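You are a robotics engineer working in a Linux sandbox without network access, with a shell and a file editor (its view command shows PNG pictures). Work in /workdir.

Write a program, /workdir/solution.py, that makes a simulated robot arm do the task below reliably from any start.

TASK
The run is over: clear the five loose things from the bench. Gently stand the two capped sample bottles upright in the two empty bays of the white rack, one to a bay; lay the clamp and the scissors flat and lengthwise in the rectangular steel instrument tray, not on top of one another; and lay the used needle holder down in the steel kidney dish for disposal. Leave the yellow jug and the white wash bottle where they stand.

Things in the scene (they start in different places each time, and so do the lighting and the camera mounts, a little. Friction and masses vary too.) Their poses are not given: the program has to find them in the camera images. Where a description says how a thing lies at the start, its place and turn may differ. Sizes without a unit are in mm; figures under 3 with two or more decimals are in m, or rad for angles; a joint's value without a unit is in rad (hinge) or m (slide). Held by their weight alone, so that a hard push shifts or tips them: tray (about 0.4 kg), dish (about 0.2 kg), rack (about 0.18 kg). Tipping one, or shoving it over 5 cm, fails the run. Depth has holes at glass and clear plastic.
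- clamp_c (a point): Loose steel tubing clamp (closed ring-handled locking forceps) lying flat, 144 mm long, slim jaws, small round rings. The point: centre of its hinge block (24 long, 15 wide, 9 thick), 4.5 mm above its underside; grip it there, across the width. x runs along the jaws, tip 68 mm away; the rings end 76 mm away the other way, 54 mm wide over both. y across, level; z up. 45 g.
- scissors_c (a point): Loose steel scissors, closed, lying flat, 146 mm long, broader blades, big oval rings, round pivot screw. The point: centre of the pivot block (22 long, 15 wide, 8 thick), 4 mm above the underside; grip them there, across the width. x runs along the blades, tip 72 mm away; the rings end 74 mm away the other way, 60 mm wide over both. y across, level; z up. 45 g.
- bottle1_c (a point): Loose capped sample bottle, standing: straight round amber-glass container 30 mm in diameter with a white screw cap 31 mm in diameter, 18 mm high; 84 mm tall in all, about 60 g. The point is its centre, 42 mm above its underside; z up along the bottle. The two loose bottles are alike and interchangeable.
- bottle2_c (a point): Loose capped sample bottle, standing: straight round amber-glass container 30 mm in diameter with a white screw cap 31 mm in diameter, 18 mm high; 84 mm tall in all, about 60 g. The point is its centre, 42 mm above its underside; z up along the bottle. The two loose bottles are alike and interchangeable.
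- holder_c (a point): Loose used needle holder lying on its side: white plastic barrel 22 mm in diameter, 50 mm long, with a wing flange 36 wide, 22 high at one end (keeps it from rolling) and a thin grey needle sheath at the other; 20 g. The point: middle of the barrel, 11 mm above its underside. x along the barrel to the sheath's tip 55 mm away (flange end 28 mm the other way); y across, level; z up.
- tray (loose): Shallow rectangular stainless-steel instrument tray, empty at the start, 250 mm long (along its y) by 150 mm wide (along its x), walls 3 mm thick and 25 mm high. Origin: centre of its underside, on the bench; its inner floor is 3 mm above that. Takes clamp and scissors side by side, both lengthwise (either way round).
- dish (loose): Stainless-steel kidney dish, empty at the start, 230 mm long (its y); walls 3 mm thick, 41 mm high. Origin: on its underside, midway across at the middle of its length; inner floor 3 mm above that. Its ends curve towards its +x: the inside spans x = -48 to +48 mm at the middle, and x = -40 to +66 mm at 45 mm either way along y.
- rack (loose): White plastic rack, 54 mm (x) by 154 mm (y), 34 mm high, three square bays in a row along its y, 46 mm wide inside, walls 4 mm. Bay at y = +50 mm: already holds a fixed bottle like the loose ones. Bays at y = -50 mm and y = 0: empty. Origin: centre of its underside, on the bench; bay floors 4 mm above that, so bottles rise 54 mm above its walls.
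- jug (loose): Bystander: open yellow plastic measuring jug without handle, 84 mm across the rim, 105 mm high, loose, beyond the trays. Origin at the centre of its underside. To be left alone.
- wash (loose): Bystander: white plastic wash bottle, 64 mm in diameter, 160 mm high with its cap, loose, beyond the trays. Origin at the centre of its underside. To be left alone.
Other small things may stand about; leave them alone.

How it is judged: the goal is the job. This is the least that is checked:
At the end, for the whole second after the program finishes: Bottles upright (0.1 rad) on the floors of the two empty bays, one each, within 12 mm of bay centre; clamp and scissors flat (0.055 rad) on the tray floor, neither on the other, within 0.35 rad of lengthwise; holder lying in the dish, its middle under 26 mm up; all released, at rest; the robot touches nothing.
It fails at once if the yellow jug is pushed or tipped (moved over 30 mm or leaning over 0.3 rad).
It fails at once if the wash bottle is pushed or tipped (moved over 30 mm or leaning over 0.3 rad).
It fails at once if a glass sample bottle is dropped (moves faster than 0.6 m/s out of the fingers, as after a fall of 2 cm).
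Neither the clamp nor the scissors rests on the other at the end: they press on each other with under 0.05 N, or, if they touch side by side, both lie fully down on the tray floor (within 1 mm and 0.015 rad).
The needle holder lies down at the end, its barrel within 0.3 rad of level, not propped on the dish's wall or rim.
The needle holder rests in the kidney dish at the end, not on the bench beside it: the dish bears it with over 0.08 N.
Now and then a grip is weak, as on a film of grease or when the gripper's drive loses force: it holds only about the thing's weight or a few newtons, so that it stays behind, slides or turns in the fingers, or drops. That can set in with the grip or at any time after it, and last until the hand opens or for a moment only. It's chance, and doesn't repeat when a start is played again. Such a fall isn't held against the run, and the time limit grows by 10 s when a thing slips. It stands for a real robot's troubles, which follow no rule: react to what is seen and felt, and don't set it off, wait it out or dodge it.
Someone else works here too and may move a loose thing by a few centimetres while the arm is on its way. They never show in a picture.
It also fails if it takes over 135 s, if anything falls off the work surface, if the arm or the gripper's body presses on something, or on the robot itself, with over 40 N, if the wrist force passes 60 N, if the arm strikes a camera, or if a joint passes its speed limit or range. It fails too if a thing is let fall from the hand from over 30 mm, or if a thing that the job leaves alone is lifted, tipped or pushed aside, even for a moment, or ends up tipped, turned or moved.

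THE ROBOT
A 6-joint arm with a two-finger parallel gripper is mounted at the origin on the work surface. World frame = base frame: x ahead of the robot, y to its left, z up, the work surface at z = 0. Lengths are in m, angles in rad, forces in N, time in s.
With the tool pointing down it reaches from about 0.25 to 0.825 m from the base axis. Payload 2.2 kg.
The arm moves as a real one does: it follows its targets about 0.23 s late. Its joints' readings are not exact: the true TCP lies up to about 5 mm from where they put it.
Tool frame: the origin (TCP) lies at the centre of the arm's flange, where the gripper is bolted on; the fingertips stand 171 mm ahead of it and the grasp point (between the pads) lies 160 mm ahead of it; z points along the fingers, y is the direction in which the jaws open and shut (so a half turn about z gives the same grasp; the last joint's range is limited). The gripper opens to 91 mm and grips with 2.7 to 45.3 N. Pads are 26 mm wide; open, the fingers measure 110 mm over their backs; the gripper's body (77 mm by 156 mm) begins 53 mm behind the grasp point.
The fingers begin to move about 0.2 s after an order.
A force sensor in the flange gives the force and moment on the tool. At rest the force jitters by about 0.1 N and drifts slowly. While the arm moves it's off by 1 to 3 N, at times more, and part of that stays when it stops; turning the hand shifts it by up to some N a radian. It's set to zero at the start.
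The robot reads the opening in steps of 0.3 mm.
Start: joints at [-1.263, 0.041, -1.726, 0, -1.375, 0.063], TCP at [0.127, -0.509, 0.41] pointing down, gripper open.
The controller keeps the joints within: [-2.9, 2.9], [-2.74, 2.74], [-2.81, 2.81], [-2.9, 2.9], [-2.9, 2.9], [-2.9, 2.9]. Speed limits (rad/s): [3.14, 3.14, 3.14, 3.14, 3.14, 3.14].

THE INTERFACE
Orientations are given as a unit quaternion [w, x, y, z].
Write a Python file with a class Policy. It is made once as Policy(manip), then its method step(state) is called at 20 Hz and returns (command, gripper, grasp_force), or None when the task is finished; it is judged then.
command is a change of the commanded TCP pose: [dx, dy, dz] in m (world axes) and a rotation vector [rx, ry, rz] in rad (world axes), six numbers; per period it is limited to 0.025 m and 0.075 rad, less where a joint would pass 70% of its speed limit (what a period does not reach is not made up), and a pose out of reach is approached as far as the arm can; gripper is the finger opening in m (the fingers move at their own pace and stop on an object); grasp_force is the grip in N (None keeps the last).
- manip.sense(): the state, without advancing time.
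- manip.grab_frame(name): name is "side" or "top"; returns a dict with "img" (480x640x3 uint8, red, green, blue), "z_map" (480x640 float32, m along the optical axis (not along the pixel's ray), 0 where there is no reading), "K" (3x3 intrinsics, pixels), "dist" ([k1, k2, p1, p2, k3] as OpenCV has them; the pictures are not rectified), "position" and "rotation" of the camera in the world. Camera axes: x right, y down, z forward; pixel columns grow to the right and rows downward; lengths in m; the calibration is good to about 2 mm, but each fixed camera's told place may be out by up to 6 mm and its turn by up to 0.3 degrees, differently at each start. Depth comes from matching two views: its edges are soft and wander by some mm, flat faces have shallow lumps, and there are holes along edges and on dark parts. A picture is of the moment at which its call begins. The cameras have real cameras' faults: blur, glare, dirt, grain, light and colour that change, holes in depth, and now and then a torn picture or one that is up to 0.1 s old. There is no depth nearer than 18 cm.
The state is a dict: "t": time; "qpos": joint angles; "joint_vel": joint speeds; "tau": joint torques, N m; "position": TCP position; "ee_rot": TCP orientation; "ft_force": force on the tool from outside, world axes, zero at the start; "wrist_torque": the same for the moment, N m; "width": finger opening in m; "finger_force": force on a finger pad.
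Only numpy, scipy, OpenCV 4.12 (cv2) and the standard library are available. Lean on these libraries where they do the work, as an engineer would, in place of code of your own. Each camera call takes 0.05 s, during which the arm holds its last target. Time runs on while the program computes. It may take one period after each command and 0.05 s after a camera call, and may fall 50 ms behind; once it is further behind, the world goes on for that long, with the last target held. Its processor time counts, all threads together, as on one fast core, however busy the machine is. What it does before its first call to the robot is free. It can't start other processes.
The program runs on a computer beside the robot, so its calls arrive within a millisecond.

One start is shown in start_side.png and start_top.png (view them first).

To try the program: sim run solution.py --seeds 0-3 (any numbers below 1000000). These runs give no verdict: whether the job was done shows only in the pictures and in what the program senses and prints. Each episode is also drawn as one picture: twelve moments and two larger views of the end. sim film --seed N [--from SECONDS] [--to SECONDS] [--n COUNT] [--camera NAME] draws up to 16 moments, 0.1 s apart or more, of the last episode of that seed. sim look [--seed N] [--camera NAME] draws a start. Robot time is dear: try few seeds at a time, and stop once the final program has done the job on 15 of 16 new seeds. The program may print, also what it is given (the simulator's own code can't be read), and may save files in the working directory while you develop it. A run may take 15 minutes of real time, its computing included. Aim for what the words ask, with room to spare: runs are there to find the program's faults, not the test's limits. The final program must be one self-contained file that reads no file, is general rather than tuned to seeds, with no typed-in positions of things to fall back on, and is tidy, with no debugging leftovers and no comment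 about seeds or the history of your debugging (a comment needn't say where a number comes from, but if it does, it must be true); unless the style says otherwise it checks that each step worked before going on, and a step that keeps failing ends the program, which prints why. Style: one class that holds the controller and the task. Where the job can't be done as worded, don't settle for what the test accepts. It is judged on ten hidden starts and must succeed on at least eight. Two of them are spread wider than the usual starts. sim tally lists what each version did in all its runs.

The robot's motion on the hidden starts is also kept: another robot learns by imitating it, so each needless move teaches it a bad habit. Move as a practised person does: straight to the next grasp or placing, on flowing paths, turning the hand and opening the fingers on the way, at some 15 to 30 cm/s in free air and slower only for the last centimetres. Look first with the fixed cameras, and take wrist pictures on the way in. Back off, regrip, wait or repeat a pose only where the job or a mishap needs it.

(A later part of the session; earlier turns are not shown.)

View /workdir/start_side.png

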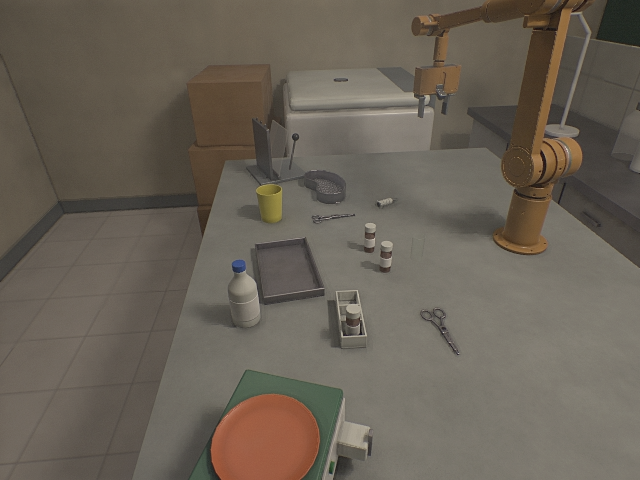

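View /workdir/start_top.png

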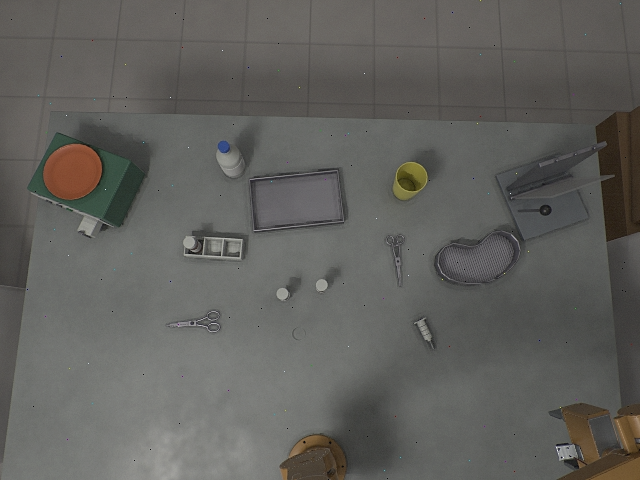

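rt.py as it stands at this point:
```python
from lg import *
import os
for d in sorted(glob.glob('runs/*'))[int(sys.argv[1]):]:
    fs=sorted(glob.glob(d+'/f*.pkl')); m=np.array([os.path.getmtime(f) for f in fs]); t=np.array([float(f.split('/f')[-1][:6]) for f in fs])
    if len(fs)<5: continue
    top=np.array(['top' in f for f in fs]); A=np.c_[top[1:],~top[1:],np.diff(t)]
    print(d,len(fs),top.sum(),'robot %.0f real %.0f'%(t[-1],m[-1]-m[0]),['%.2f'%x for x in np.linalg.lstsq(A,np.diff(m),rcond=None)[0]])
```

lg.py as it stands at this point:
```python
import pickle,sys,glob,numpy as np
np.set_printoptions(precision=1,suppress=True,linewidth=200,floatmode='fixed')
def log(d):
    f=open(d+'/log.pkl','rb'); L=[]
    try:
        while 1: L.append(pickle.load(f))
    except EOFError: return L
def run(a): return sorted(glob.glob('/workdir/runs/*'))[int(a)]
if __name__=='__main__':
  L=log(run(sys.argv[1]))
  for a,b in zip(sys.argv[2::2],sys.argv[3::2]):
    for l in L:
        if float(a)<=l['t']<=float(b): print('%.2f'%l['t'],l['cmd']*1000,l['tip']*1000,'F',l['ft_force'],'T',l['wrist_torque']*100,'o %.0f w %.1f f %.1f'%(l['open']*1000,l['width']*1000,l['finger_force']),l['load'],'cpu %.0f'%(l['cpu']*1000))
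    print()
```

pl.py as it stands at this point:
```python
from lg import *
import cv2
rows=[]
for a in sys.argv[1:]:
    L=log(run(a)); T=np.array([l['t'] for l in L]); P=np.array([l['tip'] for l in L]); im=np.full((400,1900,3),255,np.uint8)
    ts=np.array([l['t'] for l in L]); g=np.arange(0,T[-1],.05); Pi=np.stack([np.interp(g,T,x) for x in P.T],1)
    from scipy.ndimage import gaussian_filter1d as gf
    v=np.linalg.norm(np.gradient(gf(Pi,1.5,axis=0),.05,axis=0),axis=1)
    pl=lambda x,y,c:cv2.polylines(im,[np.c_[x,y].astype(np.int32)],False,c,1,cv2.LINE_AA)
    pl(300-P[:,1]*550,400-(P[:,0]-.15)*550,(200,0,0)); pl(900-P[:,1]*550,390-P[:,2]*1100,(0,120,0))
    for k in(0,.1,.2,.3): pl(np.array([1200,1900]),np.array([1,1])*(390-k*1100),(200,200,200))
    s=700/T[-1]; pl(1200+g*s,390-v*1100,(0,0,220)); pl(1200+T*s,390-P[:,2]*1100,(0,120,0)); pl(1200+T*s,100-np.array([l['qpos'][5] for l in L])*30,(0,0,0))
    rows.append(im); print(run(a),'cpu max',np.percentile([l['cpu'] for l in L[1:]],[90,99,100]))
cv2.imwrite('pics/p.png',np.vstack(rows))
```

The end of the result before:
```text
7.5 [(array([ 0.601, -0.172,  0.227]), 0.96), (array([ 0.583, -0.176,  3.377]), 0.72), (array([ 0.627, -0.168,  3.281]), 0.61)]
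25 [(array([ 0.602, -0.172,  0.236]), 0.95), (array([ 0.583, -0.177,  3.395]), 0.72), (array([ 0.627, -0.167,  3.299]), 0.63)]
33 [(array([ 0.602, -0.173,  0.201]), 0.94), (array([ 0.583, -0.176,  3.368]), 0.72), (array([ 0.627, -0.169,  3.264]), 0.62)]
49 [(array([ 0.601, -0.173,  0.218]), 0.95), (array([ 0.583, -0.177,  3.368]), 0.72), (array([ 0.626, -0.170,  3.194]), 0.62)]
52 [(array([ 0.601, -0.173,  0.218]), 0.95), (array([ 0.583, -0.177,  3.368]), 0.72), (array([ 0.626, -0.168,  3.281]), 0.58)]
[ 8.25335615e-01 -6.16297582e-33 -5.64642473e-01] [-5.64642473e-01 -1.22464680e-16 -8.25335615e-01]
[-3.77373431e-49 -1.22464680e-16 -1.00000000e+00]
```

```bash
cd /workdir; rm -rf runs/17992178* runs/17992183881422*; (time sim run tilt.py --seeds 8) 2>&1; python3 rt.py -1
```

```text
seed 8: ran (44.03 s, 0.33 s of it while the program computed)
  peaks (forces smoothed over 0.04 s; joint_speed as a share of its limit): {'wrist_N': 19.89, 'joint_speed': 0.41}; upsets: ['clamp was moved 16 mm at 2.7 s']
  printed:
       3.9 s  grip bottle [ 0.395 -0.169  0.   ] z 54.9  w 30.3 f 16.1 tip [ 0.2 -0.9 54.9]
       4.8 s  the clamp has moved by [ 9. 13.] mm
       8.1 s  feel True z=59.4 lowest 46.9 level 0.0 off [-4.   1.4  0. ]
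      11.0 s  grip bottle [0.338 0.362 0.   ] z 54.9  w 30.3 f 16.1 tip [ 0.1  0.4 54.9]
      13.9 s  feel True z=59.2 lowest 46.9 level 0.0 off [-3.9  0.7  0. ]
      19.9 s  feel True z=12.1 lowest 2.9 level 0.0 off [-3.2  1.4  0. ]
      20.6 s  grip scissors [ 0.499 -0.055  5.349] z 14.8  w 13.7 f 25.0 tip [ 3.1  0.  13.6]
      25.3 s  feel True z=9.0 lowest -8.0 level 1.2 off [-3.8  1.   1.2]
      29.2 s  grip holder [ 0.381  0.228 -0.   ] z 12.9  w 21.5 f 14.3 tip [ 6.9 -0.  11.6]
      33.0 s  feel True z=17.0 lowest 2.6 level 1.2 off [-3.1  1.7  1.2]
      36.6 s  feel True z=7.9 lowest -0.7 level 1.2 off [-3.1  2.9  1.2]
      37.3 s  grip clamp [ 0.424 -0.316  0.552] z 9.6  w 14.2 f 25.0 tip [ 6.6 -0.   9. ]
      40.4 s  feel True z=12.9 lowest 0.0 level 0.5 off [-4.2  2.4  0.5]
      42.7 s  all five things are put away
    /workdir/runs/1799220295100216312
        bottle [  0.4 -49.4] -0.22
        bottle [ 0.2 -1. ] 0.17
        holder [1.4 8.4] -1.53
        clamp [-28.9   0.4] 1.56
        scissors [32.1  0.8] -1.55
seed 8 drawn, picture: /workdir/pics/film_24_8.png
1 run

real	4m46.239s
user	0m0.106s
sys	0m0.021s
runs/1799220295100216312 66 50 robot 42 real 264 ['1.34', '1.34', '4.20']
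```

```bash
cd /workdir; python3 lg.py -1 23 25.6 | cut -c1-130; sim film --seed 8 --from 20.5 --to 26 --n 12; python3 pl.py -1
```

View /workdir/pics/film_24_8.png

```text
23.02 [526.0 -44.8 163.5] [496.6 -54.9 172.9] F [ 6.2 15.4 -2.4] T [ 3.3  4.6 10.0] o 0 w 13.7 f 25.0 scissors cpu 3
23.07 [537.3 -40.5 160.2] [499.3 -53.9 172.0] F [ 5.4 14.4  0.2] T [ 0.0  5.9 11.4] o 0 w 13.7 f 25.0 scissors cpu 0
23.12 [550.0 -35.7 157.0] [503.3 -52.2 170.6] F [ 5.3 14.6  0.2] T [ 1.7  6.5 11.0] o 0 w 13.7 f 25.0 scissors cpu 0
23.18 [562.8 -30.9 153.9] [508.6 -50.3 168.9] F [ 4.7 14.1 -0.7] T [ 5.0  6.7 12.8] o 0 w 13.7 f 25.0 scissors cpu 0
23.23 [579.8 -24.5 150.2] [523.7 -46.2 164.6] F [ 5.2 13.6 -0.3] T [-1.2  6.0 11.7] o 0 w 13.7 f 25.0 scissors cpu 96
23.32 [594.3 -19.0 147.2] [532.6 -43.0 162.0] F [ 5.8 12.9 -2.1] T [ 3.7 -2.1 10.6] o 0 w 13.7 f 25.0 scissors cpu 0
23.38 [605.5 -14.8 145.0] [541.1 -39.8 159.6] F [ 5.5 13.6 -1.0] T [1.7 4.1 8.9] o 0 w 13.7 f 25.0 scissors cpu 2
23.43 [611.8 -12.4 143.8] [550.4 -36.3 157.3] F [ 5.8 14.7  0.2] T [0.2 5.8 9.5] o 0 w 13.7 f 25.0 scissors cpu 1
23.48 [616.1 -10.8 143.0] [561.1 -32.4 155.0] F [ 6.9 15.1 -0.1] T [1.6 2.2 9.5] o 0 w 13.7 f 25.0 scissors cpu 2
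23.52 [620.0  -9.3 142.2] [572.4 -28.3 152.7] F [ 7.6 13.8 -1.8] T [ 3.5 -1.3  8.6] o 0 w 13.7 f 25.0 scissors cpu 0
23.57 [625.6  -7.2 141.1] [582.9 -24.4 150.4] F [ 7.7 14.3  0.9] T [ 3.8 -2.8  8.5] o 0 w 13.7 f 25.0 scissors cpu 3
23.62 [635.9  -3.3 138.5] [599.9 -18.1 146.4] F [ 7.0 14.2 -1.2] T [ 4.4 -3.4  6.5] o 0 w 13.7 f 25.0 scissors cpu 113
23.73 [649.1   1.7 134.2] [606.6 -15.6 144.9] F [ 7.8 14.3 -0.8] T [ 4.5 -3.0  7.9] o 0 w 13.7 f 25.0 scissors cpu 2
23.77 [664.5   7.5 127.3] [612.4 -13.5 143.7] F [ 8.7 14.1 -0.4] T [0.7 2.3 9.0] o 0 w 13.7 f 25.0 scissors cpu 1
23.82 [675.8  11.7 120.4] [618.7 -11.2 142.5] F [ 9.1 12.7 -0.8] T [-0.1  3.7  6.5] o 0 w 13.7 f 25.0 scissors cpu 0
23.88 [686.2  15.6 112.1] [626.3  -8.4 141.0] F [ 7.1 12.1 -1.3] T [0.8 7.5 7.8] o 0 w 13.7 f 25.0 scissors cpu 4
23.93 [698.0  20.1  98.8] [646.9  -1.2 134.6] F [ 7.7 12.8 -1.2] T [0.7 5.7 6.9] o 0 w 13.7 f 25.0 scissors cpu 46
24.02 [706.3  23.2  84.5] [657.1   2.6 129.6] F [ 8.1 12.1  0.1] T [ 3.0 -3.7  7.5] o 0 w 13.7 f 25.0 scissors cpu 2
24.07 [711.6  25.2  70.5] [665.7   5.9 124.2] F [ 8.3 12.4 -0.7] T [ 2.5 -1.2  5.7] o 0 w 13.7 f 25.0 scissors cpu 1
24.12 [713.9  26.1  60.8] [673.6   9.1 117.9] F [ 8.7 11.9  1.2] T [ 2.3 -0.5  5.3] o 0 w 13.7 f 25.0 scissors cpu 2
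24.18 [715.5  26.7  49.3] [689.7  15.2 100.2] F [ 8.2 12.8  1.4] T [2.1 0.5 5.0] o 0 w 13.7 f 25.0 scissors cpu 52
24.27 [716.1  26.9  39.5] [695.9  17.6  89.8] F [10.6 12.9 -0.2] T [ 2.4 -4.6  4.7] o 0 w 13.7 f 25.0 scissors cpu 2
24.32 [716.1  26.9  31.3] [700.3  19.5  80.3] F [ 8.2 12.8 -0.0] T [ 4.1 -2.4  4.1] o 0 w 13.7 f 25.0 scissors cpu 0
24.38 [716.1  26.9  26.1] [703.8  20.9  71.5] F [ 8.6 13.7 -0.6] T [ 1.9 -1.4  4.5] o 0 w 13.7 f 25.0 scissors cpu 2
24.43 [716.1  26.9  20.5] [709.1  22.8  54.8] F [ 9.7 13.9  0.9] T [ 5.0 -0.4  3.9] o 0 w 13.7 f 25.0 scissors cpu 47
24.52 [716.1  26.9  16.7] [710.9  23.6  47.2] F [10.3 13.1  1.9] T [0.1 0.6 3.1] o 0 w 13.7 f 25.0 scissors cpu 3
24.57 [716.1  26.9  14.5] [712.2  24.3  40.6] F [ 9.6 13.5  0.2] T [-1.0  1.4  4.4] o 0 w 13.7 f 25.0 scissors cpu 3
24.62 [716.1  26.9  13.1] [713.3  24.9  34.9] F [10.1 14.1  1.0] T [-1.2  1.6  2.9] o 0 w 13.7 f 25.0 scissors cpu 0
24.68 [716.1  26.9  11.7] [714.1  25.5  29.9] F [10.1 12.7  1.1] T [-2.1  1.1  4.1] o 0 w 13.7 f 25.0 scissors cpu 3
24.73 [716.1  26.9  10.5] [714.7  25.9  25.5] F [ 9.5 13.3  0.5] T [-2.4  1.3  3.6] o 0 w 13.7 f 25.0 scissors cpu 0
24.77 [716.1  26.9  10.2] [715.1  26.2  22.0] F [ 8.5 12.3  1.8] T [-3.5  1.1  3.5] o 0 w 13.7 f 25.0 scissors cpu 0
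24.82 [716.1  26.9   9.6] [715.5  26.5  19.2] F [ 9.6 12.5  2.4] T [-6.4  3.3  2.5] o 0 w 13.7 f 25.0 scissors cpu 0
24.88 [716.1  26.9   9.0] [715.8  26.7  17.0] F [10.1 12.8  3.1] T [-7.7  3.1  4.7] o 0 w 14.0 f 25.0 scissors cpu 0
24.93 [716.1  26.9   8.4] [716.0  26.8  15.3] F [ 9.6 13.1  2.4] T [-8.4  4.5  3.9] o 0 w 14.0 f 25.0 scissors cpu 0
24.98 [716.1  26.9   7.8] [716.3  26.9  14.0] F [10.0 14.0  2.6] T [-8.8  4.7  3.8] o 0 w 14.0 f 25.0 scissors cpu 0
25.02 [716.1  26.9   7.2] [716.4  27.0  13.0] F [10.5 13.8  2.8] T [-9.1  4.1  3.6] o 0 w 14.0 f 25.0 scissors cpu 0
25.07 [716.1  26.9   6.6] [716.6  27.0  12.1] F [ 9.6 13.8  2.6] T [-11.2   6.7   2.5] o 0 w 14.0 f 25.0 scissors cpu 0
25.12 [716.1  26.9   6.0] [716.7  27.1  11.3] F [ 9.5 13.3  2.4] T [-9.8  4.5  2.5] o 0 w 14.0 f 25.0 scissors cpu 0
25.18 [716.1  26.9   5.4] [716.9  27.1  10.7] F [ 9.4 13.7  2.8] T [-11.5   5.8   3.8] o 0 w 14.0 f 25.0 scissors cpu 0
25.23 [716.1  26.9   4.8] [716.9  27.1  10.0] F [ 9.5 13.2  3.2] T [-9.7  4.0  3.1] o 0 w 14.0 f 25.0 scissors cpu 2
25.27 [716.1  26.9   4.2] [717.0  27.1   9.4] F [10.4 13.5  3.6] T [-10.3   6.1   2.1] o 0 w 14.0 f 25.0 scissors cpu 0
25.32 [716.1  26.9  10.0] [717.1  27.1   9.0] F [ 9.4 13.3  6.9] T [-9.6 19.0  1.2] o 0 w 14.0 f 25.0 scissors cpu 3
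25.38 [716.1  26.9  10.0] [717.2  27.1   8.9] F [ 8.6 13.2  9.5] T [-8.2 29.5  2.4] o 29 w 14.0 f 25.0 None cpu 0
25.43 [716.1  26.9  10.0] [717.3  27.1   8.9] F [ 8.0 12.7  9.5] T [-9.5 30.2  1.1] o 29 w 14.0 f 25.0 None cpu 0
25.48 [716.1  26.9  10.0] [717.3  27.1   8.9] F [ 8.2 12.8  9.4] T [-11.6  29.6   1.9] o 29 w 14.0 f 25.0 None cpu 0
25.52 [716.1  26.9  10.0] [717.3  27.1   8.9] F [ 8.1 12.8  9.5] T [-9.9 30.7  1.9] o 29 w 14.0 f 25.0 None cpu 0
25.57 [716.1  26.9  10.0] [717.3  27.1   8.9] F [ 8.2 12.5  9.4] T [-10.3  30.2   1.8] o 29 w 14.0 f 25.0 None cpu 0

picture: /workdir/pics/part_1_8.png
/workdir/runs/1799220295100216312 cpu max [0.0 0.1 0.2]
```

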